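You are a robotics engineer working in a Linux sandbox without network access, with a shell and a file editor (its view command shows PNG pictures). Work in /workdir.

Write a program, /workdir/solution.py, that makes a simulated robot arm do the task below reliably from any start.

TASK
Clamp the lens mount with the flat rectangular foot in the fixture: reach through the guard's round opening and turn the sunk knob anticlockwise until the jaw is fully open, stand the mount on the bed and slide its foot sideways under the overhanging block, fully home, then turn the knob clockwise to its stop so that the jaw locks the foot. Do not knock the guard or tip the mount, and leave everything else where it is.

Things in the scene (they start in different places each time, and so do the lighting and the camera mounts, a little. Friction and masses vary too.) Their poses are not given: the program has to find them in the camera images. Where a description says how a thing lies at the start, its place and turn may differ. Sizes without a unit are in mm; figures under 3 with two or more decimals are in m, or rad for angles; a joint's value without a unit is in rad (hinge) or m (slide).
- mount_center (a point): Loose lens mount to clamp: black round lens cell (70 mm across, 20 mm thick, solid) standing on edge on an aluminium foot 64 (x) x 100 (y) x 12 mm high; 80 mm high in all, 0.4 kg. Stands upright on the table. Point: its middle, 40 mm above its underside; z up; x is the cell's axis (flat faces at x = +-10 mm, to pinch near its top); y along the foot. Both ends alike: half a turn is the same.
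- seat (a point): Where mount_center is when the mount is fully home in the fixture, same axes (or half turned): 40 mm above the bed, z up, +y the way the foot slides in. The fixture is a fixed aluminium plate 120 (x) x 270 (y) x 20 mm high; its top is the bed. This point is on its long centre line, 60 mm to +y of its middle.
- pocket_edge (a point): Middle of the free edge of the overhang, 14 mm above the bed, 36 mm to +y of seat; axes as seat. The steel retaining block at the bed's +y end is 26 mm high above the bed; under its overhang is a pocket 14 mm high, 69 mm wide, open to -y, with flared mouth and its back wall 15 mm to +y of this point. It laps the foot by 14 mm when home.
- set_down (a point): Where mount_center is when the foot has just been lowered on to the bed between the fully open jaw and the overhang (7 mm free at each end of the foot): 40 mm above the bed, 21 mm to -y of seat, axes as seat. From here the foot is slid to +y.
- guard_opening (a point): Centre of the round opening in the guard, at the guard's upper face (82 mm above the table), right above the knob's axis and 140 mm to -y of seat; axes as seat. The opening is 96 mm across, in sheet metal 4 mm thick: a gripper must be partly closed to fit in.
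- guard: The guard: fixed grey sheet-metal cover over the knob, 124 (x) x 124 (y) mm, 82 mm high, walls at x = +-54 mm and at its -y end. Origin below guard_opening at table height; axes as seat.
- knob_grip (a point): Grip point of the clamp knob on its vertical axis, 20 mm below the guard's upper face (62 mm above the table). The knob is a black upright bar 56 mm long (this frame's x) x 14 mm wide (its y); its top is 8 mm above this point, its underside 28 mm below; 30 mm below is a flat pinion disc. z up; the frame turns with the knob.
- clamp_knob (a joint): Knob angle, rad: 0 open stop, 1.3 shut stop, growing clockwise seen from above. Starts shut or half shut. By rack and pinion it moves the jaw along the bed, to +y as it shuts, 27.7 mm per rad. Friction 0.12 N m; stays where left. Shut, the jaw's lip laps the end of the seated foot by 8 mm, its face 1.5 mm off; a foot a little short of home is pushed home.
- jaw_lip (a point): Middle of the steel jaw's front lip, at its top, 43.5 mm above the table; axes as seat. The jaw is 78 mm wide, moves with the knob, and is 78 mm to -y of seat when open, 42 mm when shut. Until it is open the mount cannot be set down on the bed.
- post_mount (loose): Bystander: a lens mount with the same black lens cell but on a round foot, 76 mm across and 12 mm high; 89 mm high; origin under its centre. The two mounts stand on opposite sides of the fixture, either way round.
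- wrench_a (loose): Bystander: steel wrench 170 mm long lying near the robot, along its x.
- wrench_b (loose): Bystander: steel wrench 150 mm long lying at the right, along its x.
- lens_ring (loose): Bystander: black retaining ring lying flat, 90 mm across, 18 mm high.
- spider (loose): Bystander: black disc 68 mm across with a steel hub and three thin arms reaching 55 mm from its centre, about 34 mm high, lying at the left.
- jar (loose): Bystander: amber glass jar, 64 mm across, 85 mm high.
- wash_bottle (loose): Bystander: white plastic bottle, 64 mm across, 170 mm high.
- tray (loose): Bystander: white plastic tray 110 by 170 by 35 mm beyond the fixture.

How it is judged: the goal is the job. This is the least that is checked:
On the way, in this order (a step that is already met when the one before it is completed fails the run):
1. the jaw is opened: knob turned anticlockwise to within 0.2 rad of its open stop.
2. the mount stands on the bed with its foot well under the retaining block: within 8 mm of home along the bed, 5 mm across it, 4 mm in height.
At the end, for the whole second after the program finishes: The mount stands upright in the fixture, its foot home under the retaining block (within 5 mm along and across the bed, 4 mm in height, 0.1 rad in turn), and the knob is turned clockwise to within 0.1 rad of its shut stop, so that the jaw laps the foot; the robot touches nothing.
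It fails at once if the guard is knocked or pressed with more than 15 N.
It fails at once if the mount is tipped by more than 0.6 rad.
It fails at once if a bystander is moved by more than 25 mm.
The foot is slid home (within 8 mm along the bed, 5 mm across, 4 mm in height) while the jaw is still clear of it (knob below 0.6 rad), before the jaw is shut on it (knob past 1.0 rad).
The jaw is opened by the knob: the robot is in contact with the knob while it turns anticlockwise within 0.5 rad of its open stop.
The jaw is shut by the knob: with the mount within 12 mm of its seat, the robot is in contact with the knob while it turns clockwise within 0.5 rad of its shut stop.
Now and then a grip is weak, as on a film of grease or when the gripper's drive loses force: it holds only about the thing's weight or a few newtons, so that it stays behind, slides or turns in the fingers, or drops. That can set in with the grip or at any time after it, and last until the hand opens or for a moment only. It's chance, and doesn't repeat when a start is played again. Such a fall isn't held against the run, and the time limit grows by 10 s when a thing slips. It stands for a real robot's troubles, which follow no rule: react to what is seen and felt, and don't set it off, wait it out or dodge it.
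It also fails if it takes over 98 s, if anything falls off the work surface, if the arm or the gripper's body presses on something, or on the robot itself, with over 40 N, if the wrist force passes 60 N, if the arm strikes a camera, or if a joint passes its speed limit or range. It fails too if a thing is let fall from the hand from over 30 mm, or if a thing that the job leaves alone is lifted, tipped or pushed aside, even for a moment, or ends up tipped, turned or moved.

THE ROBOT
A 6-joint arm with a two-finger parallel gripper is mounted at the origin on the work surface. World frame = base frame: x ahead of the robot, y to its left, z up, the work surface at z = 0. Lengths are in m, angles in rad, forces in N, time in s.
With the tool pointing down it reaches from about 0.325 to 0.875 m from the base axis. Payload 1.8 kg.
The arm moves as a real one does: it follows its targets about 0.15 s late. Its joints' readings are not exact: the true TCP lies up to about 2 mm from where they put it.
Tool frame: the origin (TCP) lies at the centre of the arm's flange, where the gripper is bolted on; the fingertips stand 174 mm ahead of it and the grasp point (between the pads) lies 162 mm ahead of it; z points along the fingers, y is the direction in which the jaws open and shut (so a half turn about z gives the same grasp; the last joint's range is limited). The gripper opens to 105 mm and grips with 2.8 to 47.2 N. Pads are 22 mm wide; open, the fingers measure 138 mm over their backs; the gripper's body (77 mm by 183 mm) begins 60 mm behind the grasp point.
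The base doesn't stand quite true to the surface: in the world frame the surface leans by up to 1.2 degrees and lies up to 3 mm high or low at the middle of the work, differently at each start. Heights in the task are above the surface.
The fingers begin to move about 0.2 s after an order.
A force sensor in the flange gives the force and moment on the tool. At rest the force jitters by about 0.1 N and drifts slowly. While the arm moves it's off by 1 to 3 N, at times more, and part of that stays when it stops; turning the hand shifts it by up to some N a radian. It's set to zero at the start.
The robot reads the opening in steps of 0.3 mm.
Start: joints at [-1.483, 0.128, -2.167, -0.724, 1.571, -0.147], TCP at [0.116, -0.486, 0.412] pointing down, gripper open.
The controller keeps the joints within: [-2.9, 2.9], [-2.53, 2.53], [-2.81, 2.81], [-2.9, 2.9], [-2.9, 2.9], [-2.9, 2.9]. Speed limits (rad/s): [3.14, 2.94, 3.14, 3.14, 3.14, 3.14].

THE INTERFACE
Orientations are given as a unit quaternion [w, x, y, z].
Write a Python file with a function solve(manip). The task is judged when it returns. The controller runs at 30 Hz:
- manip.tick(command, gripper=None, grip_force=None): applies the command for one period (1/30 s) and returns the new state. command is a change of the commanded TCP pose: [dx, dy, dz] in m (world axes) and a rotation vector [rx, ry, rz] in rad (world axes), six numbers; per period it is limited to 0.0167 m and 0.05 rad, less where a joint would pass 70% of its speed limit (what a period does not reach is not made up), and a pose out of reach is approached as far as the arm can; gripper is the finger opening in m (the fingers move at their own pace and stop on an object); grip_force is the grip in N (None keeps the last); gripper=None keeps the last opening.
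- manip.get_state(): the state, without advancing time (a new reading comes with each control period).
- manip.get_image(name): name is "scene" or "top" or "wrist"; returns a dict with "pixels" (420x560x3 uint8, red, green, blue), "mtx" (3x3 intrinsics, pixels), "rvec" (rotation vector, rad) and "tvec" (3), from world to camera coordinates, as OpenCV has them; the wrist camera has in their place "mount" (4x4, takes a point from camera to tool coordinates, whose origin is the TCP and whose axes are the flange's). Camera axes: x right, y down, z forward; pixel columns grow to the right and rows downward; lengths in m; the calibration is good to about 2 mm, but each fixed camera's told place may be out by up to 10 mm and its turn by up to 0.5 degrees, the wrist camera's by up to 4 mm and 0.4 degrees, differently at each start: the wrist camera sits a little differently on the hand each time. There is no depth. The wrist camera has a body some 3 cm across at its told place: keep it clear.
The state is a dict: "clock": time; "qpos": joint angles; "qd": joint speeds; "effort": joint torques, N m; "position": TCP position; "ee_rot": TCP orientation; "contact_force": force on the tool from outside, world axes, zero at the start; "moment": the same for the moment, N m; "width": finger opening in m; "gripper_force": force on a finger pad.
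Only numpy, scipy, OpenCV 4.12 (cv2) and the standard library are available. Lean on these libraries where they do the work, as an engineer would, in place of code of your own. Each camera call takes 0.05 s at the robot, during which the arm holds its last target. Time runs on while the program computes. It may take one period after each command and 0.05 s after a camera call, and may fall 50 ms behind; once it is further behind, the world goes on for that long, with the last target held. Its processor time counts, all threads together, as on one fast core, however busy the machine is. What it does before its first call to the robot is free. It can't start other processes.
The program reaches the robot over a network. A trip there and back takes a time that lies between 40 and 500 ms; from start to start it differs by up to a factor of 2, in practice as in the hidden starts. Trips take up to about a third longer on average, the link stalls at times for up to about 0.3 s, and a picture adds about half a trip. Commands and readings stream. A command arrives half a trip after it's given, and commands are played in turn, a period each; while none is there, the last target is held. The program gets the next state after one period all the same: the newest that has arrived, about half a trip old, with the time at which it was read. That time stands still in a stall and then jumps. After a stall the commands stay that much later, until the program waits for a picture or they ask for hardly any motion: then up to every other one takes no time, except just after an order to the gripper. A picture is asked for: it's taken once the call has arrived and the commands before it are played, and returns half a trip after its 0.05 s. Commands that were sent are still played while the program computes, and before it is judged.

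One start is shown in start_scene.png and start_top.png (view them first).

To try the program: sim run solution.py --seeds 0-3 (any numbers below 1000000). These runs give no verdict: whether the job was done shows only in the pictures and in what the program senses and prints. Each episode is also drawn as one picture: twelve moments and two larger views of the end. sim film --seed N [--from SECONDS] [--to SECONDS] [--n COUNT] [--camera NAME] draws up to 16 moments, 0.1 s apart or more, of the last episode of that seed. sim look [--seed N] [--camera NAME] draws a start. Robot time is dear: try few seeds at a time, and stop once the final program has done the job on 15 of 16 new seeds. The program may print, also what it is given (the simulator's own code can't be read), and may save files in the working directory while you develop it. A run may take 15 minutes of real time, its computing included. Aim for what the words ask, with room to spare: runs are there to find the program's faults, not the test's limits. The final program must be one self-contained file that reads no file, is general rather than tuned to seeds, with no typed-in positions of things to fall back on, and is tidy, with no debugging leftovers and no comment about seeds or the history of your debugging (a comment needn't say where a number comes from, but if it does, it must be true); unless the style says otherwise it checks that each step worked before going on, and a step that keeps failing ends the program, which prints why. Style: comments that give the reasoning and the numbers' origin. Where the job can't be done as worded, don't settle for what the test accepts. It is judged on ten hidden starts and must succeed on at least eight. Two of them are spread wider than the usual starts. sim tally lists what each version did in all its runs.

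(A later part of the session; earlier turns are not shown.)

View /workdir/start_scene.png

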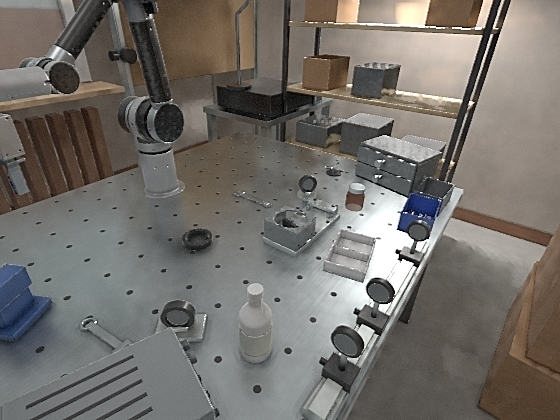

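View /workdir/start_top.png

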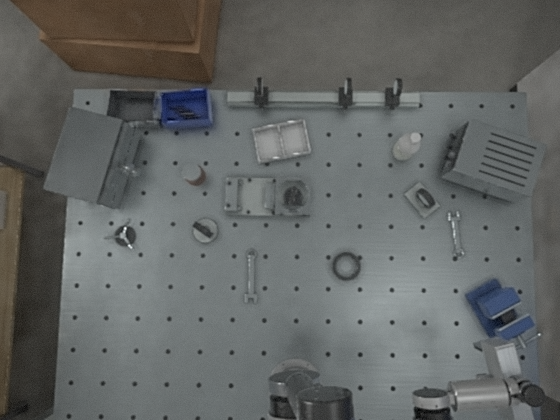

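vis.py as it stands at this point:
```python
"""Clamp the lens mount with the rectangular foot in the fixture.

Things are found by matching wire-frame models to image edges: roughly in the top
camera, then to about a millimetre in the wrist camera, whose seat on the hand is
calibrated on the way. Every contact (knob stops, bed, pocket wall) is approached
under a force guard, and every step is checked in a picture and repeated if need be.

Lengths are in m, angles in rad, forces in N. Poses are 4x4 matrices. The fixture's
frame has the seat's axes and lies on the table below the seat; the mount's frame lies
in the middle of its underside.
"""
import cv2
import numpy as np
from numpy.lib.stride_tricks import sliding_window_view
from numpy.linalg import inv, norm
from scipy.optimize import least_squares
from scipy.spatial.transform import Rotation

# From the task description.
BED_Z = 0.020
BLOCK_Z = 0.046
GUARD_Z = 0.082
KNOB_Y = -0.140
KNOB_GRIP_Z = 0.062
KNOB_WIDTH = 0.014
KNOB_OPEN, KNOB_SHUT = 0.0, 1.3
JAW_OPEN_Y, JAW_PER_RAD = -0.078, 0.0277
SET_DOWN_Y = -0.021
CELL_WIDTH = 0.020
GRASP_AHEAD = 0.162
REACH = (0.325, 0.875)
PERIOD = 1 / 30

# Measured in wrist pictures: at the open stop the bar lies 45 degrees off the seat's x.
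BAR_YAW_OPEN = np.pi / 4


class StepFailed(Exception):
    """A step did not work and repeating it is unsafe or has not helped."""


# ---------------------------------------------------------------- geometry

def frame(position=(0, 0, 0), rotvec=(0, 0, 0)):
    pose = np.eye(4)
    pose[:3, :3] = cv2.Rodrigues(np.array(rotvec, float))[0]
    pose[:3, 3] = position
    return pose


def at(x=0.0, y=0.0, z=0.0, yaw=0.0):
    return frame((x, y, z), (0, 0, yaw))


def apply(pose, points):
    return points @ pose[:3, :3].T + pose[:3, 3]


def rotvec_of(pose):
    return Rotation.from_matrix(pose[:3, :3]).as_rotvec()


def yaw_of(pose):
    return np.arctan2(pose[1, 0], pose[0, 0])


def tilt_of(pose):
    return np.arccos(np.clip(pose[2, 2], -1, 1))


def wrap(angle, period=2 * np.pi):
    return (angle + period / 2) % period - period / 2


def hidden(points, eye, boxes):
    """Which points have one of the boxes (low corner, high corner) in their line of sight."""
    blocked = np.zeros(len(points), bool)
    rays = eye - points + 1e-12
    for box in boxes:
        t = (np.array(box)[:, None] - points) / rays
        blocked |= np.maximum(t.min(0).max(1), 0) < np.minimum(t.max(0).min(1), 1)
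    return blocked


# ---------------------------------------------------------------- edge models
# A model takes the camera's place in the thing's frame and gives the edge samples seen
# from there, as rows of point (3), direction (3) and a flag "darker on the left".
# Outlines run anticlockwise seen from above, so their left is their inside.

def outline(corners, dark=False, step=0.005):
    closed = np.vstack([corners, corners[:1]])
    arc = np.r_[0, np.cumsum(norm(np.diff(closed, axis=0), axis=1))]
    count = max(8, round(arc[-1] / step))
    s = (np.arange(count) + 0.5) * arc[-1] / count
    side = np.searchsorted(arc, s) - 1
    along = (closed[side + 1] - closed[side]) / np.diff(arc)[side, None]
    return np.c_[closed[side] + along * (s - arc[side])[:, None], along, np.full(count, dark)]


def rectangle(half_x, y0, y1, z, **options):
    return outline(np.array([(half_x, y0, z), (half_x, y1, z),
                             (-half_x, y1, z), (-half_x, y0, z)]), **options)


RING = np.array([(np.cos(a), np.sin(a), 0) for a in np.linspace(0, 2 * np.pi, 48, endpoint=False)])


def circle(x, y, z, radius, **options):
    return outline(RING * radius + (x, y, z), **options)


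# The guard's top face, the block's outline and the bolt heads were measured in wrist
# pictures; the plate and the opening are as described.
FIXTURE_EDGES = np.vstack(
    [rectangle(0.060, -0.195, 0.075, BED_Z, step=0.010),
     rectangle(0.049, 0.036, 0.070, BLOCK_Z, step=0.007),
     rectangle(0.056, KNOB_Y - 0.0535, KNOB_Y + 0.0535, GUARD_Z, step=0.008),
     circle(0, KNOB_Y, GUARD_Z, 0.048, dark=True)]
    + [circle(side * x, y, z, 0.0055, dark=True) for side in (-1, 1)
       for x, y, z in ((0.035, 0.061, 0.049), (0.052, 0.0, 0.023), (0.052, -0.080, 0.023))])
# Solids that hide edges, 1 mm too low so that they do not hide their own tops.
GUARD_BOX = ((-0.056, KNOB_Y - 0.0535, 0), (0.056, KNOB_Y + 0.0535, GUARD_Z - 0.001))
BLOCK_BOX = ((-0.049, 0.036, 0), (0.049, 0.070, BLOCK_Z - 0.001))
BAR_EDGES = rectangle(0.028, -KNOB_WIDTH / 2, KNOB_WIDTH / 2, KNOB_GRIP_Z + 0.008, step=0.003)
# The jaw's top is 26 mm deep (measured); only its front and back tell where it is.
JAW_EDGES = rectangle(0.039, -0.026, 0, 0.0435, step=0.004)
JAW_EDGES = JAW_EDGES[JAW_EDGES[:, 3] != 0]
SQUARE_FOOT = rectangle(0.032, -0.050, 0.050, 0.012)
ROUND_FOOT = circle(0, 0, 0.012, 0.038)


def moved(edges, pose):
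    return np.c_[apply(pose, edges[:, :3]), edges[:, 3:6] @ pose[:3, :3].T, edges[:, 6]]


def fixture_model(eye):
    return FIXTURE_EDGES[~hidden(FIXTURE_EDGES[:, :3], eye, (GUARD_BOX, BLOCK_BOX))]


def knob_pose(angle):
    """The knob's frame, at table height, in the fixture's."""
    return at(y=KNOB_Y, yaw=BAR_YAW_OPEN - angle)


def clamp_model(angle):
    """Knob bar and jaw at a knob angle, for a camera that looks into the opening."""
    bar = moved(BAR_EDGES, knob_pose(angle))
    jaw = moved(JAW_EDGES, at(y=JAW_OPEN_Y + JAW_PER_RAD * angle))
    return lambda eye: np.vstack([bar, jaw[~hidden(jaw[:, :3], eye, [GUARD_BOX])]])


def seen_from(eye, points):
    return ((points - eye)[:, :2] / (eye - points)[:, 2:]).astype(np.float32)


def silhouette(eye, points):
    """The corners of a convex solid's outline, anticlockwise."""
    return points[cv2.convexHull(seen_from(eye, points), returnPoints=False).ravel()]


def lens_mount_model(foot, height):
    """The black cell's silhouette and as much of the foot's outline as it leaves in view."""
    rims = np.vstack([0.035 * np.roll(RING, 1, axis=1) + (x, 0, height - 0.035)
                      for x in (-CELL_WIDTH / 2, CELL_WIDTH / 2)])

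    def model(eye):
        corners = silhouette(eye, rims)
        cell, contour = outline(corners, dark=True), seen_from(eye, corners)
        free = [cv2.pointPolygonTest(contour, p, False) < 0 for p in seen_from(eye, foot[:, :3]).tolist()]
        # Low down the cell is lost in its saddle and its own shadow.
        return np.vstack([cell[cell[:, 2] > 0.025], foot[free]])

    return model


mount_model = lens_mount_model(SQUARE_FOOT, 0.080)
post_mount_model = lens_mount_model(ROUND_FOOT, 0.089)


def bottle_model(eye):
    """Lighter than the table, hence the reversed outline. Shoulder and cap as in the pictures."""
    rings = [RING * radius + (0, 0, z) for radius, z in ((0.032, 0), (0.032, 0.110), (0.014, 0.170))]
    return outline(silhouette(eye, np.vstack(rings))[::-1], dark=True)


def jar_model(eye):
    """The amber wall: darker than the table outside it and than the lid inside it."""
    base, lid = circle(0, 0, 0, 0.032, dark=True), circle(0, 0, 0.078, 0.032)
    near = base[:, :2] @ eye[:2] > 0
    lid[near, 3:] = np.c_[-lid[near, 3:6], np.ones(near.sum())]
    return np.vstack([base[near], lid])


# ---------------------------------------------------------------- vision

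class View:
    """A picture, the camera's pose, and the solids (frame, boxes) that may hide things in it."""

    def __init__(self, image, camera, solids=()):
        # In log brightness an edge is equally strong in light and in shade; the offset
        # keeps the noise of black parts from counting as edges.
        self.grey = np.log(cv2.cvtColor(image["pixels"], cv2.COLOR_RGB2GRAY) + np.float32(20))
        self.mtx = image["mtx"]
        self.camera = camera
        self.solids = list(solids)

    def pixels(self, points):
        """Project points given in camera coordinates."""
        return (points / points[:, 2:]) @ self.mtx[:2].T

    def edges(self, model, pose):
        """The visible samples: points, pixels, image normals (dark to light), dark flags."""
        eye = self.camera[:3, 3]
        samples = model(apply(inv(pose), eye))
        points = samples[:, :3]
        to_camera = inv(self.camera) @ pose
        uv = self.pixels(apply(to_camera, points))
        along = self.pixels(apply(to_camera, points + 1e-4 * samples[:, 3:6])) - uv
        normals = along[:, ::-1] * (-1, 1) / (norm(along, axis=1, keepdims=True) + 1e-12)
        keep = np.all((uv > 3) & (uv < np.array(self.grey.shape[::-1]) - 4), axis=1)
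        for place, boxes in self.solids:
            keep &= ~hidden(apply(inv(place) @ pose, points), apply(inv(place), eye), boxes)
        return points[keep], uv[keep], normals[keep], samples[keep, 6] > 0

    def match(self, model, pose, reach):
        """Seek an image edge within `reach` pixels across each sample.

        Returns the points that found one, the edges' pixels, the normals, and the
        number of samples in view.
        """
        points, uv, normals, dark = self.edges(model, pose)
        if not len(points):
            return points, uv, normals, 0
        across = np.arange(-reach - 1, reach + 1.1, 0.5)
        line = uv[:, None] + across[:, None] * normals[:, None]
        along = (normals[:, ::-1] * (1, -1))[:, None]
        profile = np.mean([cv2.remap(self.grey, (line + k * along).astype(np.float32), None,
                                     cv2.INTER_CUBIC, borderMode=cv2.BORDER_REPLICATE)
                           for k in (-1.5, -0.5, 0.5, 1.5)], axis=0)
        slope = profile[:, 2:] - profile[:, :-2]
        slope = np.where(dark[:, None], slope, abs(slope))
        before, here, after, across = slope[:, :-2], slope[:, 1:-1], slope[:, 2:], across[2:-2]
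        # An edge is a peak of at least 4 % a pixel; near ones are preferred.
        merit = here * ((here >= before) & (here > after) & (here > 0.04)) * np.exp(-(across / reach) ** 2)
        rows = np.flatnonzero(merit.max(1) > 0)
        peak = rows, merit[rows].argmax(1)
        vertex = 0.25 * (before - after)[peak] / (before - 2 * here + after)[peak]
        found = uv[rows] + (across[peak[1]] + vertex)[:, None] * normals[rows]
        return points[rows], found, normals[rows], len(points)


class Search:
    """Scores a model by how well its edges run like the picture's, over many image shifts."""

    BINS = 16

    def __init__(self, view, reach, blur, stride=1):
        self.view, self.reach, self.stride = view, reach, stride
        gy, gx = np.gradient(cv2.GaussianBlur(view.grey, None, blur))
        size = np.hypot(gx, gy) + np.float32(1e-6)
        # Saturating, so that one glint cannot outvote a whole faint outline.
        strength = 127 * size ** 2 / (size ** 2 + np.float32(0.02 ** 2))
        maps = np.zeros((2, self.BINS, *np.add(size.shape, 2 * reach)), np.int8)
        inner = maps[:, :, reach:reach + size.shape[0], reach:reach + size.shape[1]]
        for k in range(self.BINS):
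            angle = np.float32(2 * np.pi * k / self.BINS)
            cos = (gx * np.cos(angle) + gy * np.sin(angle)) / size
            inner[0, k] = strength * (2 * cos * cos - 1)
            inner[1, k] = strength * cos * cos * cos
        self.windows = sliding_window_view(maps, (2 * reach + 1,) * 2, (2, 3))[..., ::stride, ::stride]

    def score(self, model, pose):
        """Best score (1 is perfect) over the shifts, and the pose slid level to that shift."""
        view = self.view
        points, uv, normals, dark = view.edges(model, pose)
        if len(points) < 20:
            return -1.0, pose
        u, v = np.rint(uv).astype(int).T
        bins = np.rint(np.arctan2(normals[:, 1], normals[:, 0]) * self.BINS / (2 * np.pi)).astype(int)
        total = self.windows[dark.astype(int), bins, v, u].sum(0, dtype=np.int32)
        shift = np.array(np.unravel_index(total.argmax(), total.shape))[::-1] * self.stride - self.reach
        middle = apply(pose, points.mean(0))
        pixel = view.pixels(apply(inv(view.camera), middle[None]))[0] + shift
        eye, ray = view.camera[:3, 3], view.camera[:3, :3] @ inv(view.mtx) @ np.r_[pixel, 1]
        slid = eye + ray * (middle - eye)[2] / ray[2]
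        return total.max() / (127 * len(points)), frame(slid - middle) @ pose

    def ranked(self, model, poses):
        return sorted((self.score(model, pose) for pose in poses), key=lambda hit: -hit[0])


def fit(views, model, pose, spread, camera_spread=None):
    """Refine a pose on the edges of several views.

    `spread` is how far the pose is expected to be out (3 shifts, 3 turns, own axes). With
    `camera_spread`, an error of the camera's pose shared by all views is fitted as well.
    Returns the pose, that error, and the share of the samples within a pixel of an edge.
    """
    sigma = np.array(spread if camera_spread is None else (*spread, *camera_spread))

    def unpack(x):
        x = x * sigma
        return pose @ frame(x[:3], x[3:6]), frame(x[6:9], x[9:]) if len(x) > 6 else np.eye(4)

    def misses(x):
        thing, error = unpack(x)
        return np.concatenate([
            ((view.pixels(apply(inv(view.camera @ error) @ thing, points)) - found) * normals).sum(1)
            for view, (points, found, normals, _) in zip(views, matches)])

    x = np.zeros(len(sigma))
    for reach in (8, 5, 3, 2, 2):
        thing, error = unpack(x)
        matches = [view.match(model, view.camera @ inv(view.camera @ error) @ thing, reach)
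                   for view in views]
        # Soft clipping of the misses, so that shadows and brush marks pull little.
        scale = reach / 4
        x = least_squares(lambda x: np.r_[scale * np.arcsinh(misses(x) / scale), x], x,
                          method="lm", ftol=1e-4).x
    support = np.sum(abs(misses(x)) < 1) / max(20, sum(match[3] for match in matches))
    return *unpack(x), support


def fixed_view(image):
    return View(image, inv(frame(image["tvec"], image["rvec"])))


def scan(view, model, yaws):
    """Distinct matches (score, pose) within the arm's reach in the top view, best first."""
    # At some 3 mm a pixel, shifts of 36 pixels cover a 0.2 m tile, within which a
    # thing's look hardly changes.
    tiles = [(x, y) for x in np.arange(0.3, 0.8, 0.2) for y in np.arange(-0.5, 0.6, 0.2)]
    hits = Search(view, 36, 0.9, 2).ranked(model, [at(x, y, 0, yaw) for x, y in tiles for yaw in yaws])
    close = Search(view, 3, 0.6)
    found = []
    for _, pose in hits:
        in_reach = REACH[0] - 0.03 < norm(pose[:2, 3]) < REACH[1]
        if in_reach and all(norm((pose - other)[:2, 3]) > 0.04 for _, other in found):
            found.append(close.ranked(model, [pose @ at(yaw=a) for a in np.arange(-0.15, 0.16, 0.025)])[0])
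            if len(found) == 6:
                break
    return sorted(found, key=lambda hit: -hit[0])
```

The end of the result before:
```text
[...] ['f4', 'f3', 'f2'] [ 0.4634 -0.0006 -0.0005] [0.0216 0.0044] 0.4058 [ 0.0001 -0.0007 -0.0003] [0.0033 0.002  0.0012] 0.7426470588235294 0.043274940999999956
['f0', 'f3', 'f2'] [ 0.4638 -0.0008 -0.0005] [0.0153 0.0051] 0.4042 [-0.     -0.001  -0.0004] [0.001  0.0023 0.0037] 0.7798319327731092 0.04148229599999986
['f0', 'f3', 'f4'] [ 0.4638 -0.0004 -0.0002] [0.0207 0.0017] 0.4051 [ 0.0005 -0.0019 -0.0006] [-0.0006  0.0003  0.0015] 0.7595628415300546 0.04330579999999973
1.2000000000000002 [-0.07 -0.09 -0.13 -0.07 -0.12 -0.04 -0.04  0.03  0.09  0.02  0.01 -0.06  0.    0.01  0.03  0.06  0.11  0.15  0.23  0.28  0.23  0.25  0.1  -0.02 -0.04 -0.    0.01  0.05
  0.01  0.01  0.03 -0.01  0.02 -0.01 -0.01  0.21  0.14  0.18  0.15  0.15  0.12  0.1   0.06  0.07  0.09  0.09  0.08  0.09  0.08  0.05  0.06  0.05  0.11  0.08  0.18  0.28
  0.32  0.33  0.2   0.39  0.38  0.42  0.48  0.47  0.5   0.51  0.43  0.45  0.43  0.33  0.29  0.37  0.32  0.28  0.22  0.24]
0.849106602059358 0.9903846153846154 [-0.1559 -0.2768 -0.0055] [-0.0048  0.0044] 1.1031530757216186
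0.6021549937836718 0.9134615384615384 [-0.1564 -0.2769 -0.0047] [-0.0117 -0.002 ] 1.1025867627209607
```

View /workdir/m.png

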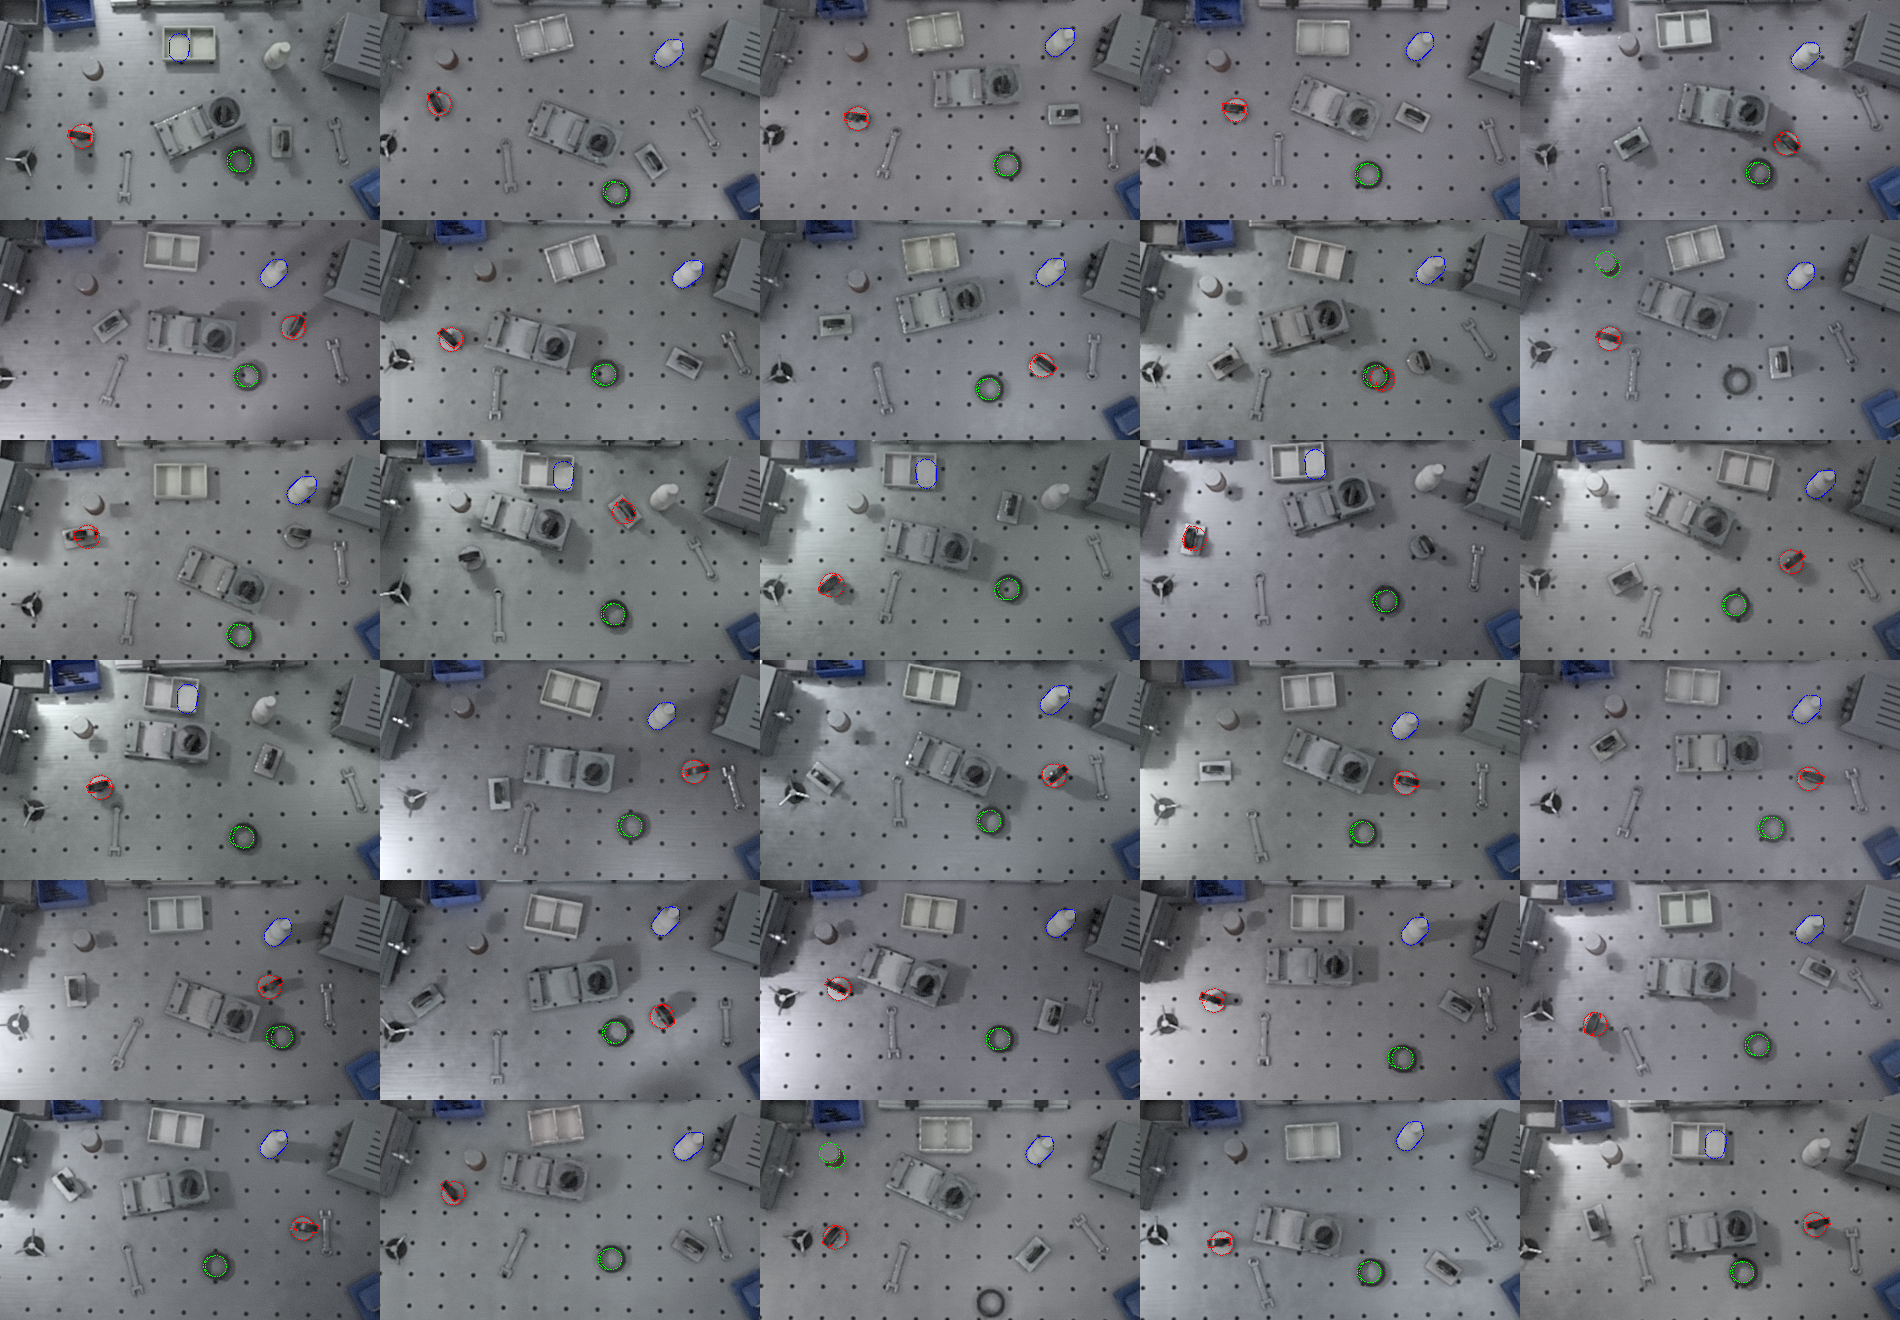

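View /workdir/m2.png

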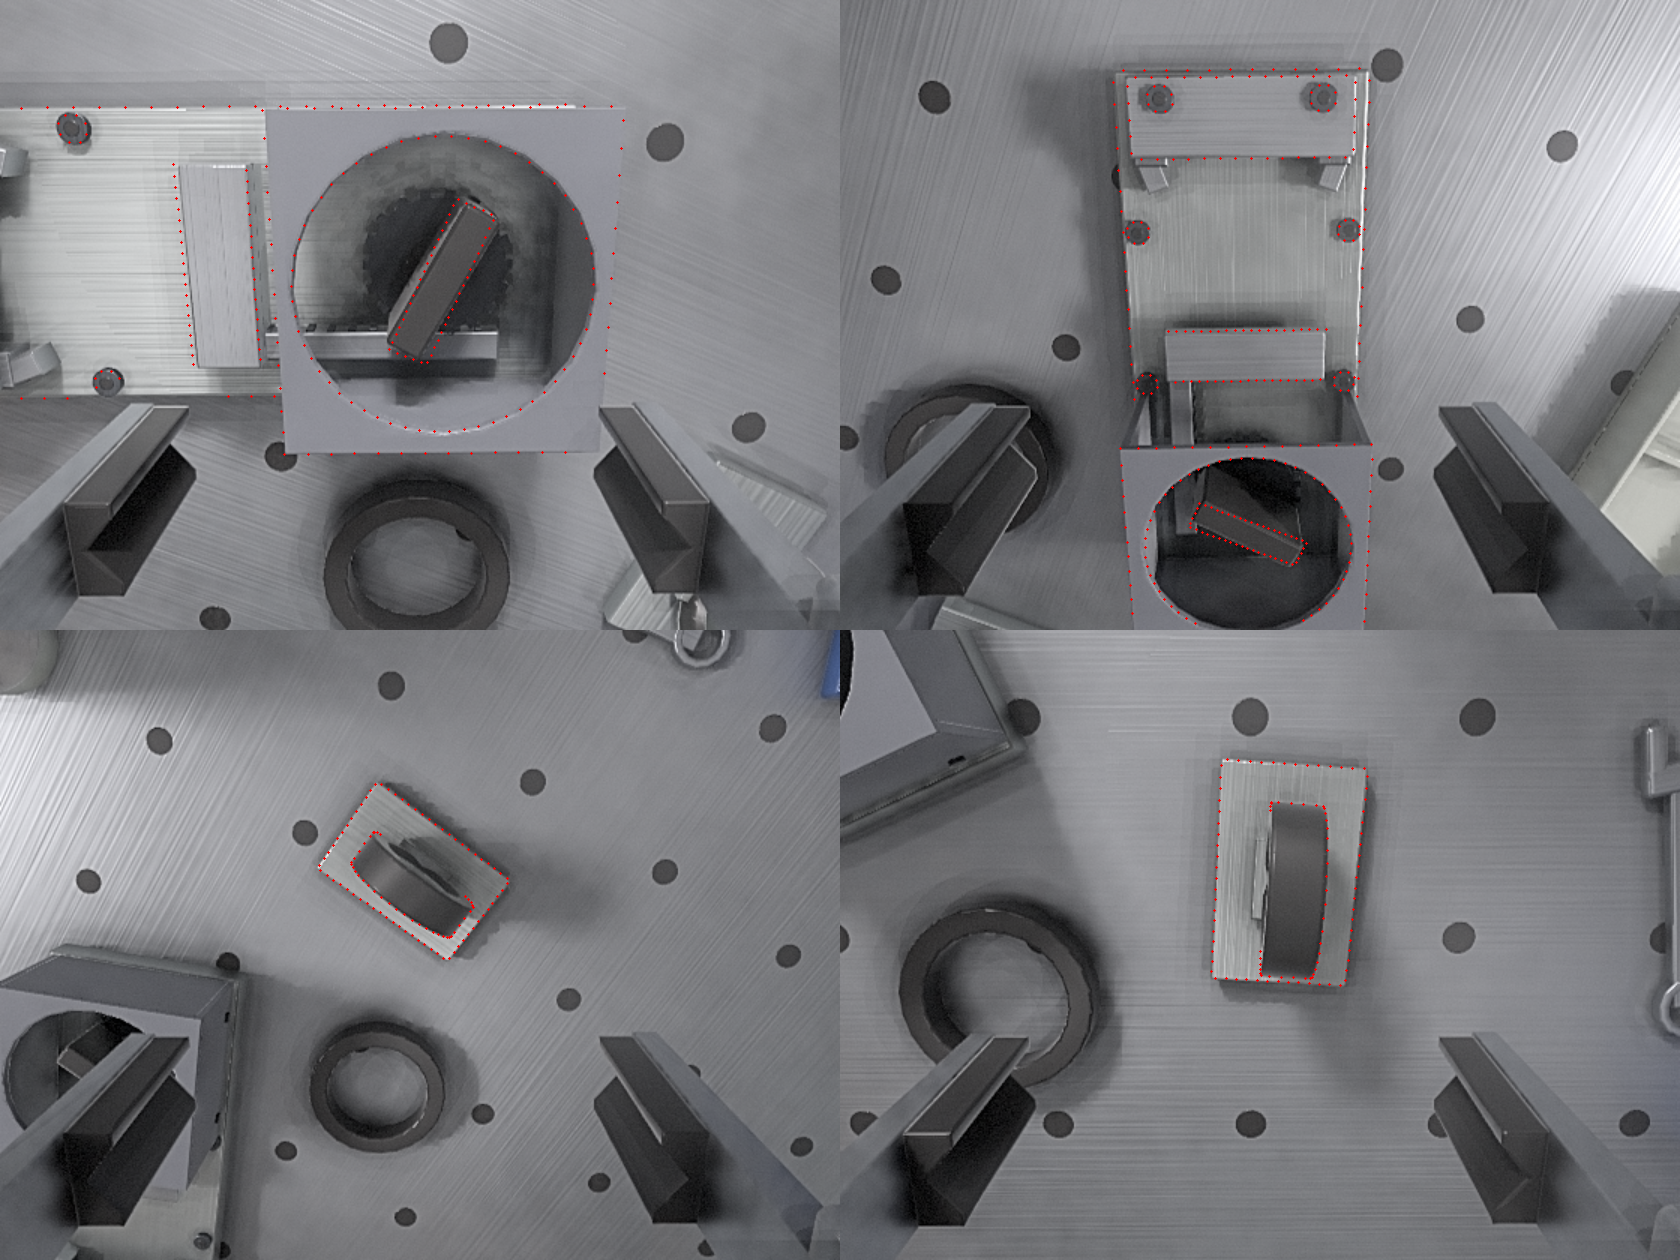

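```bash
cd /workdir; python3 - <<'E'
s=open('vis.py').read()
a=s.index('def jar_model'); b=s.index('# ---------------------------------------------------------------- vision')
s=s[:a]+s[b:]
s+='''

def confirmed(hits, side_view, model):
    """The poses of top-view matches, best first once a side view's score is added.

    From the side a tall thing cannot be mistaken for a flat one. The two cameras' told
    poses may disagree by some 25 mm, which is 12 pixels there.
    """
    search = Search(side_view, 12, 0.8)
    return [pose for _, pose in sorted(hits, key=lambda hit: -hit[0] - search.score(model, hit[1])[0])]


def find_jar(image):
    """The jar's place, or None: it is the only amber thing within reach."""
    view = fixed_view(image)
    red, green, _ = cv2.split(cv2.GaussianBlur(image["pixels"] + np.float32(10), None, 1))
    redness = red / green
    _, _, stats, centres = cv2.connectedComponentsWithStats(np.uint8(redness > 1.1 * np.median(redness)))
    for k in np.argsort(-stats[1:, cv2.CC_STAT_AREA]) + 1:
        wall = view.at_height(centres[k], 0.035)[:2]
        if stats[k, cv2.CC_STAT_AREA] >= 15 and wall[0] > 0.2 and norm(wall) < REACH[1] + 0.05:
            # What shows under the lid is the half of the wall facing the camera, whose
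            # centroid lies pi/4 of the radius from the axis.
            away = wall - view.camera[:2, 3]
            return wall + np.pi / 4 * 0.032 * away / norm(away)
    return None
'''
s=s.replace('''    def edges(self, model, pose):''','''    def at_height(self, pixel, z):
        """The world point of height z that a pixel shows."""
        eye, ray = self.camera[:3, 3], self.camera[:3, :3] @ inv(self.mtx) @ np.r_[pixel, 1]
        return eye + ray * (z - eye[2]) / ray[2]

    def edges(self, model, pose):''')
s=s.replace('''        eye, ray = view.camera[:3, 3], view.camera[:3, :3] @ inv(view.mtx) @ np.r_[pixel, 1]
        slid = eye + ray * (middle - eye)[2] / ray[2]
        return total.max() / (127 * len(points)), frame(slid - middle) @ pose''','''        return total.max() / (127 * len(points)), frame(view.at_height(pixel, middle[2]) - middle) @ pose''')
open('vis.py','w').write(s)
E
cat > rob.py <<'E'


# ---------------------------------------------------------------- the arm
# The "hand" frame lies at the grasp point with z up, y the way the jaws move and x
# towards the wrist camera.

HAND_IN_TOOL = frame((0, 0, GRASP_AHEAD), (np.pi, 0, 0))
WIDE_OPEN = 0.105
MAX_TWIST = 2.7  # The last joint's range of 2.9, less a margin.


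def azimuth_of(pose):
    """The first joint's angle; the start pose shows the wrist 73 mm to the side of the arm."""
    return np.arctan2(pose[1, 3], pose[0, 3]) - np.arcsin(0.073 / norm(pose[:2, 3]))


def twist_of(hand):
    """How far the last joint is wound up."""
    return wrap(yaw_of(hand) - azimuth_of(hand))


def either_way(hand, twist):
    """Of a grasp and its half turn, the feasible one that is nearer to a wished twist."""
    options = [h for h in (hand, hand @ at(yaw=np.pi)) if abs(twist_of(h)) < MAX_TWIST]
    return min(options, key=lambda h: abs(twist_of(h) - twist))


class Arm:
    def __init__(self, manip):
        self.manip = manip
        self.state = manip.get_state()
        self.target = self.hand
        self.camera = inv(HAND_IN_TOOL) @ manip.get_image("wrist")["mount"]

    @property
    def hand(self):
        turn = Rotation.from_quat(self.state["ee_rot"], scalar_first=True).as_rotvec()
        return frame(self.state["position"], turn) @ HAND_IN_TOOL

    def step(self, target):
        old, new = self.target @ inv(HAND_IN_TOOL), target @ inv(HAND_IN_TOOL)
        self.state = self.manip.tick(np.r_[(new - old)[:3, 3], rotvec_of(new @ inv(old))])
        self.target = target

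    def wait(self, seconds, done=lambda: False):
        """Hold still, by the robot's clock so that a stalled link does not cut the wait short."""
        end = self.state["clock"] + seconds
        while self.state["clock"] < end and not done():
            self.step(self.target)

    def settle(self):
        self.wait(0.35)  # The arm's lag and a usual trip: until then it may not seem to move at all.
        self.wait(1.0, lambda: abs(self.state["qd"]).max() < 0.015)

    def move(self, goal, speed=0.22, turn_rate=0.9, stop=lambda: False, eased=True):
        """Go straight at a mean speed. Returns whether `stop` cut the move short.

        Eased moves peak at pi/2 times the mean, which the defaults keep within a period's limits.
        """
        start = self.target
        shift = (goal - start)[:3, 3]
        # Turning by way of the twist never passes the last joint's dead zone.
        turn = twist_of(goal) + azimuth_of(goal) - twist_of(start) - azimuth_of(start)
        lean = rotvec_of(goal @ inv(at(yaw=turn) @ start))
        seconds = max(norm(shift) / speed, (abs(turn) + norm(lean)) / turn_rate)
        # Short moves are slowed to about 1.5 m/s^2.
        count = int(max(seconds, np.sqrt(3.3 * norm(shift))) / PERIOD) + 1
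        share = np.arange(1, count + 1) / count
        for u in (1 - np.cos(np.pi * share)) / 2 if eased else share:
            pose = frame(rotvec=u * lean) @ at(yaw=u * turn) @ start
            pose[:3, 3] = start[:3, 3] + u * shift
            self.step(pose)
            if stop():
                return True
        return False

    def go(self, goal, tolerance=0.004, **pace):
        """A move in free space that ends at rest, with any shortfall made up."""
        for _ in range(3):
            self.move(goal, **pace)
            self.settle()
            miss = inv(self.hand) @ goal
            if norm(miss[:3, 3]) < tolerance and norm(rotvec_of(miss)) < 0.015:
                return
            self.target = self.hand

    def force_guard(self, limit):
        """A test for a change of force from now on: the sensor's zero wanders as the arm moves."""
        zero = self.state["contact_force"]
        return lambda: norm(self.state["contact_force"] - zero) > limit

    def feel(self, goal, stop, **pace):
        """Creep towards a goal until `stop`. Returns whether it was met.

        The target has run ahead of the arm by then, so it is drawn back to where the arm was.
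        """
        lag = inv(self.hand) @ self.target
        if not self.move(goal, stop=stop, eased=False, **pace):
            self.wait(0.5, stop)
        met = stop()
        if met:
            self.move(self.hand @ lag)
        return met

    def fingers(self, opening, force=None):
        """Order an opening and wait until the fingers are there or have stopped on something."""
        self.state = self.manip.tick(np.zeros(6), gripper=opening, grip_force=force)

        def there():
            return abs(self.state["width"] - opening) < 0.002

        start = self.state["width"]
        self.wait(1.2, lambda: there() or abs(self.state["width"] - start) > 0.001)
        last = np.inf
        while not there() and abs(self.state["width"] - last) > 0.0005:
            last = self.state["width"]
            self.wait(0.2, there)

    def holds(self, width):
        return abs(self.state["width"] - width) < 0.004

    def rise(self, height):
        """Go straight up to a height, unless already there."""
        self.move(at(z=max(0, height - self.target[2, 3])) @ self.target, speed=0.15)

    def view(self):
        image = self.manip.get_image("wrist")
        self.state = self.manip.get_state()
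        half = self.state["width"] / 2
        fingers = [((-0.016, side * (half - 0.002), -0.015), (0.016, side * (half + 0.022), 0.1))
                   for side in (-1, 1)]
        return View(image, self.hand @ self.camera, [(self.hand, fingers)])

    def look(self, point, yaw, height, ahead):
        """A wrist picture with the hand at a height and a point `ahead` of it, fingers out of the way."""
        self.state = self.manip.tick(np.zeros(6), gripper=WIDE_OPEN)
        twist = twist_of(at(*point[:2], yaw=yaw))
        yaw += np.clip(twist, -2.5, 2.5) - twist
        self.go(at(*point[:2], height, yaw) @ at(x=-ahead), tolerance=0.015)
        return self.view()


# ---------------------------------------------------------------- the job

CLEAR_Z = 0.125  # Hand height at which the fingertips clear all but the bottle by over 20 mm.
TRAVEL_Z = 0.205  # The same for the bottle.
PINCH_Z = 0.064  # On the cell's upper rim, with the fingertips 28 mm below its top.
KNOB_FORCE = 20.0  # Across 22 mm pads this gives 0.44 N m, against 0.12 N m of friction.
MOUNT_FORCE = 25.0  # Six times the mount's weight.
# 10 mm free on each side of the bar, and 67 mm over the fingers' backs in the 96 mm opening.
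KNOB_OPENING = 0.034
MOUNT_OPENING = 0.044


def plan_carry(start, fixture, bystanders):
    """The lowest safe way to above the set-down place: the foot's height and the corners (x, y).

    A mount that slips out low down lands on its foot, so it is carried round the guard and
    brought in from the side of the bed rather than over them, where there is room.
    `bystanders` are (place or None if unseen, radius, height).
    """
    def place(x, y):
        return apply(fixture, np.array((x, y, 0)))[:2]

    def clear(a, b, discs):
        for centre, radius in discs:
            u = np.clip((centre - a) @ (b - a) / ((b - a) @ (b - a) + 1e-12), 0, 1)
            # Leaving a disc's margin, or entering it as far as the goal lies, is allowed.
            if norm(a + u * (b - a) - centre) < min(radius, norm(start - centre), norm(goal - centre)) - 0.001:
                return False
        return True

    goal = place(0, SET_DOWN_Y)
    vias = [start] + [place(x, y) for x in np.arange(-0.24, 0.17, 0.04) for y in np.arange(-0.36, 0.25, 0.04)]
    for height in (0.055, 0.110):
        tall = [(centre, radius) for centre, radius, top in bystanders if top > height - 0.015]
        if any(centre is None for centre, _ in tall):
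            continue
        # The foot's corners reach 60 mm; 25 mm more allow for the top camera's error.
        discs = [(centre, radius + 0.085) for centre, radius in tall] + [(np.zeros(2), REACH[0] + 0.01)]
        low = height < GUARD_Z
        doors = [place(side * 0.110, SET_DOWN_Y) for side in (-1, 1)] if low else [goal]
        own = [(place(0, KNOB_Y), 0.150), (place(0, 0.053), 0.115)] if low else []
        routes = [(via, door, goal) for via in vias for door in doors
                  if clear(door, goal, discs) and clear(start, via, discs + own) and clear(via, door, discs + own)]
        if routes:
            return height, min(routes, key=lambda r: norm(r[0] - start) + norm(r[1] - r[0]))
    return 0.190, (goal,)


class Job:
    def __init__(self, manip):
        self.manip = manip
        self.arm = Arm(manip)
        image = manip.get_image("top")
        top, side = fixed_view(image), fixed_view(manip.get_image("scene"))
        self.fixture = scan(top, fixture_model, np.arange(-np.pi, np.pi, 0.08))[0][1]
        self.mount = scan(top, mount_model, HALF_TURN)[0][1]
        posts = [hit for hit in scan(top, post_mount_model, HALF_TURN)
                 if norm((hit[1] - self.mount)[:2, 3]) > 0.1]
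        self.bystanders = [(confirmed(posts, side, post_mount_model)[0][:2, 3], 0.038, 0.089),
                           (confirmed(scan(top, bottle_model, [0]), side, bottle_model)[0][:2, 3], 0.032, 0.170),
                           (find_jar(image), 0.032, 0.085)]
        self.knob = None
        DBG("coarse", self.fixture[:2, 3], yaw_of(self.fixture), self.mount[:2, 3], yaw_of(self.mount), [b[0] for b in self.bystanders])

    def point(self, y):
        """A world point on the fixture's centre line."""
        return apply(self.fixture, np.array((0, y, 0)))

    def survey(self):
        """Fix the fixture's pose and the wrist camera's seat, and read the knob's angle.

        An error in the camera's seat turns with the hand while the fixture does not, so
        views from three headings tell the two apart.
        """
        arm = self.arm
        for _ in range(2):
            views = [arm.look(self.point(-0.07), yaw_of(self.fixture) - 1.1, 0.25, 0.0)]
            turned = [self.fixture @ at(yaw=a) for a in np.arange(-0.1, 0.11, 0.02)]
            self.fixture = Search(views[0], 40, 1.2).ranked(fixture_model, turned)[0][1]
            views.append(arm.look(self.point(-0.05), yaw_of(self.fixture) + 1.3, 0.22, 0.0))
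            views.append(arm.look(self.point(-0.07), yaw_of(self.fixture) + 0.1, 0.18, 0.04))
            self.fixture, error, support = fit(views, fixture_model, self.fixture,
                                               (0.01, 0.01, 0.004, 0.012, 0.012, 0.03),
                                               (0.002,) * 3 + (0.004,) * 3)
            DBG("survey", self.fixture[:3, 3], self.fixture[:2, 2], yaw_of(self.fixture), error[:3, 3], rotvec_of(error), support)
            if support > 0.5:
                arm.camera = arm.camera @ error
                return self.read_knob(0.0)
        raise StepFailed("the fixture is not recognised in the wrist pictures")

    def read_knob(self, yaw):
        """Read the knob's angle off bar and jaw, looking down into the opening."""
        view = self.arm.look(self.point(KNOB_Y + 0.015), yaw_of(self.fixture) + yaw, 0.14, 0.055)
        search = Search(view, 1, 0.8)
        score, self.knob = max((search.score(clamp_model(a), self.fixture)[0], a)
                               for a in np.arange(KNOB_OPEN - 0.1, KNOB_SHUT + 0.1, 0.02))
        DBG("knob", self.knob, score)
        if score < 0.2:
            raise StepFailed("the knob is not recognised")

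    def turn_knob(self, stop):
        """Turn the knob against one of its stops, and see that it is there."""
        arm = self.arm
        sense = 1 if stop == KNOB_SHUT else -1
        halfway = self.fixture @ knob_pose(KNOB_SHUT / 2)
        flip = inv(halfway) @ either_way(halfway, 0)

        def hand(angle, z=KNOB_GRIP_Z):
            return self.fixture @ knob_pose(angle) @ flip @ at(z=z)

        for _ in range(4):
            arm.state = self.manip.tick(np.zeros(6), gripper=KNOB_OPENING)
            arm.go(hand(self.knob, GUARD_Z + 0.024), tolerance=0.0007)
            arm.fingers(KNOB_OPENING)
            felt = False
            if not arm.move(hand(self.knob), speed=0.04, stop=arm.force_guard(6)):
                arm.fingers(0, KNOB_FORCE)
                DBG("knob grip", arm.state["width"], (inv(hand(self.knob)) @ arm.hand)[:3, 3])
                near = stop - sense * np.clip(sense * (stop - self.knob), 0, 0.1)
                if arm.holds(KNOB_WIDTH) and not arm.move(hand(near), turn_rate=0.6, stop=arm.force_guard(35)):
                    arm.settle()
                    running = arm.state["moment"][2]
                    felt = arm.feel(hand(stop + sense * 0.12), turn_rate=0.15,
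                                    stop=lambda: sense * (arm.state["moment"][2] - running) > 0.18)
                DBG("turned", felt, BAR_YAW_OPEN - yaw_of(inv(self.fixture) @ arm.hand), arm.state["width"])
                arm.fingers(KNOB_OPENING)
            arm.rise(CLEAR_Z)
            arm.wait(0.5, lambda: arm.hand[2, 3] > GUARD_Z + 0.02)
            self.read_knob(0.6 * (BAR_YAW_OPEN - stop))
            if sense * (stop - self.knob) < (0.12 if felt else 0.05):
                return
            print(f"The knob stands at {self.knob:.2f} rad, short of its stop: turning it again.")
        raise StepFailed("the knob does not reach its stop")

    def spot_mount(self, view, guesses):
        """The mount's pose in a wrist picture, or None. It may stand, or lean, on anything."""
        view.solids.append((self.fixture, (GUARD_BOX, BLOCK_BOX)))
        hits = Search(view, 70, 1.5, 2).ranked(mount_model, guesses)
        fits = [fit([view], mount_model, pose, (0.01, 0.01, 0.005, 0.05, 0.05, 0.05)) for _, pose in hits[:3]]
        pose, _, support = max(fits, key=lambda result: result[2])
        DBG("mount", (inv(self.fixture) @ pose)[:3, 3], (inv(self.fixture) @ pose)[:2, 2], yaw_of(inv(self.fixture) @ pose), hits[0][0], support)
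        return pose if support > 0.6 else None

    def pinch(self, mount):
        """The hand's pose on the cell; on the bed the camera is then towards the pocket."""
        on_bed = self.fixture @ at(yaw=np.pi / 2)
        return either_way(mount @ at(z=PINCH_Z, yaw=np.pi / 2), twist_of(either_way(on_bed, twist_of(on_bed))))

    def find_mount(self):
        arm = self.arm
        view = arm.look(self.mount[:3, 3], yaw_of(self.pinch(self.mount)), TRAVEL_Z, 0.03)
        self.mount = self.spot_mount(view, [self.mount @ at(yaw=a) for a in np.arange(0, np.pi, 0.08)])
        if self.mount is None:
            raise StepFailed("no mount")
        local = inv(self.fixture) @ self.mount
        self.mount = self.fixture @ at(*local[:3, 3], yaw_of(local))

    def grip_mount(self):
        arm = self.arm
        hand = self.pinch(self.mount)
        arm.state = self.manip.tick(np.zeros(6), gripper=MOUNT_OPENING)
        arm.go(hand @ at(z=0.04), tolerance=0.001)
        if arm.move(hand, speed=0.05, stop=arm.force_guard(6)):
            return False
        arm.fingers(0, MOUNT_FORCE)
        return arm.holds(CELL_WIDTH)

    def carry(self):
        arm = self.arm
        height, corners = plan_carry(self.mount[:2, 3], self.fixture, self.bystanders)
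        DBG("route", height, corners)
        arm.go(arm.target @ at(z=height), speed=0.1)
        view = arm.view()
        pose, _, support = fit([view], mount_model, arm.hand @ inv(at(z=PINCH_Z, yaw=np.pi / 2)), (.001, .004, .004, .03, .005, .005))
        DBG("in hand", (inv(arm.hand) @ pose)[:3, 3], (inv(arm.hand) @ pose)[:2, 2], support)
        above = self.pinch(self.fixture @ at(y=SET_DOWN_Y, z=height))
        for corner in corners[:-1]:
            local = apply(inv(self.fixture), np.r_[corner, 0])
            arm.move(self.fixture @ at(local[0], local[1] - SET_DOWN_Y) @ inv(self.fixture) @ above, speed=0.16)
        arm.go(above, tolerance=0.0007, speed=0.14)
        view = arm.view()
        pose, _, support = fit([view], mount_model, arm.hand @ inv(at(z=PINCH_Z, yaw=np.pi / 2)), (.001, .004, .004, .03, .005, .005))
        DBG("in hand", (inv(arm.hand) @ pose)[:3, 3], (inv(arm.hand) @ pose)[:2, 2], support, (inv(self.fixture) @ pose)[:3, 3])
        down = self.pinch(self.fixture @ at(y=SET_DOWN_Y, z=BED_Z))
        arm.move(down @ at(z=0.006), speed=0.04, stop=arm.force_guard(5))
        arm.settle()
        met = arm.feel(down @ at(z=-0.006), arm.force_guard(3), speed=0.005)
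        DBG("down", met, (inv(self.fixture) @ arm.hand)[:3, 3])
        arm.fingers(0.03)
        arm.view()
        arm.fingers(0, MOUNT_FORCE)
        arm.move(self.fixture @ at(y=0.017) @ inv(self.fixture) @ arm.target, speed=0.012, stop=arm.force_guard(10))
        arm.settle()
        met = arm.feel(self.fixture @ at(y=0.007) @ inv(self.fixture) @ arm.target, arm.force_guard(4), speed=0.004)
        DBG("slid", met, (inv(self.fixture) @ arm.hand)[:3, 3])
        arm.fingers(MOUNT_OPENING)
        arm.rise(0.14)
        self.mount = self.fixture @ at(z=BED_Z)
        self.find_mount()


HALF_TURN = np.arange(0, np.pi, 0.15)


def solve(manip):
    try:
        job = Job(manip)
        job.survey()
        job.turn_knob(KNOB_OPEN)
        job.arm.rise(TRAVEL_Z)
        job.find_mount()
        job.grip_mount()
        job.carry()
        job.turn_knob(KNOB_SHUT)
    except StepFailed as reason:
        print(f"Stopped: {reason}.")
E
cat > wrapdbg.py <<'E'


import pickle as _pk, time as _t
_L={'s':[],'im':[],'ev':[]}
_M=[None]
def DBG(*a):
    np.set_printoptions(precision=4,suppress=True,linewidth=200)
    c=_L['s'][-1][1]['clock'] if _L['s'] else 0
    _L['ev'].append((c,len(_L['im'])-1,a)); print('%.1f'%c,*[round(float(x),4) if isinstance(x,float) else x for x in a])
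class _Rec:
    def __init__(s,m): s.m=m
    def tick(s,c,gripper=None,grip_force=None):
        r=s.m.tick(c,gripper=gripper,grip_force=grip_force); _L['s'].append((np.array(c),r,gripper)); return r
    def get_state(s): return s.m.get_state()
    def get_image(s,n):
        im=s.m.get_image(n); _L['im'].append((n,im,s.m.get_state())); return im
_solve=solve
def solve(m):
    try: _solve(_Rec(m))
    finally:
        n='/workdir/data/r%d.pkl'%(_t.time_ns()//10**6%10**8); print(n); _pk.dump(_L,open(n,'wb'))
E
cat vis.py rob.py wrapdbg.py > dev.py; sim run dev.py --seeds 0,2
```

```text
seed 0: ran (49.09 s, 1.18 s of it while the program computed)
  peaks (forces smoothed over 0.04 s; joint_speed as a share of its limit): {'wrist_N': 25.16, 'joint_speed': 0.44}
  printed:
    0.0 coarse [ 0.5438 -0.0702] -0.4466 [ 0.4369 -0.3196] 2.3 [array([0.542 , 0.3824]), array([ 0.3295, -0.1553]), array([0.7277, 0.3473])]
    10.5 survey [ 0.5365 -0.0725  0.0007] [-0.0014 -0.0056] -0.4347 [-0.0028 -0.0014 -0.0002] [ 0.0009  0.0022 -0.0001] 0.7798
    11.8 knob 0.84 0.4559
    16.1 knob grip 0.014 [-0.0014 -0.0002 -0.001 ]
    19.0 turned True -0.0133 0.0166
    21.4 knob 0.16 0.6606
    The knob stands at 0.16 rad, short of its stop: turning it again.
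    26.0 knob grip 0.014 [-0.0005 -0.0002  0.0003]
    27.6 turned True 0.0317 0.0155
    30.4 knob 0.16 0.6111
    The knob stands at 0.16 rad, short of its stop: turning it again.
    34.6 knob grip 0.014 [-0.0003 -0.0006  0.0013]
    36.3 turned True -0.001 0.016
    38.5 knob 0.16 0.5634
    The knob stands at 0.16 rad, short of its stop: turning it again.
    42.8 knob grip 0.014 [-0.0007 -0.0005  0.0016]
    44.9 turned True -0.04 0.0169
    47.4 knob 0.16 0.6723
    The knob stands at 0.16 rad, short of its stop: turning it again.
    Stopped: the knob does not reach its stop.
    /workdir/data/r88336264.pkl
seed 2: ran (52.28 s, 1.19 s of it while the program computed)
  peaks (forces smoothed over 0.04 s; joint_speed as a share of its limit): {'wrist_N': 13.34, 'joint_speed': 0.43}
  printed:
    0.0 coarse [0.4918 0.0119] -0.3666 [ 0.385  -0.2889] 2.175 [array([0.5596, 0.398 ]), array([ 0.7265, -0.3384]), array([0.7053, 0.375 ])]
    11.3 survey [ 0.4797  0.0089 -0.0026] [-0.0043 -0.0097] -0.3682 [-0.0017 -0.0019 -0.0012] [ 0.0005 -0.003  -0.0036] 0.7913
    12.9 knob 1.12 0.6008
    17.5 knob grip 0.0143 [-0.0007 -0.      0.0015]
    20.4 turned True 0.0721 0.0149
    23.0 knob 0.16 0.6795
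    The knob stands at 0.16 rad, short of its stop: turning it again.
    27.8 knob grip 0.014 [-0.0007 -0.0005  0.002 ]
    29.6 turned True 0.0063 0.016
    32.1 knob 0.14 0.6331
    The knob stands at 0.14 rad, short of its stop: turning it again.
    36.8 knob grip 0.014 [-0.0005 -0.0005  0.0024]
    38.7 turned True 0.0092 0.016
    41.4 knob 0.18 0.6477
    The knob stands at 0.18 rad, short of its stop: turning it again.
    46.2 knob grip 0.014 [-0.0002 -0.0005  0.0024]
    47.9 turned True 0.0162 0.0157
    50.4 knob 0.16 0.6286
    The knob stands at 0.16 rad, short of its stop: turning it again.
    Stopped: the knob does not reach its stop.
    /workdir/data/r88337178.pkl
seed 0 drawn, picture: /workdir/pics/film_4_0.png
seed 2 drawn, picture: /workdir/pics/film_4_2.png
2 run
```

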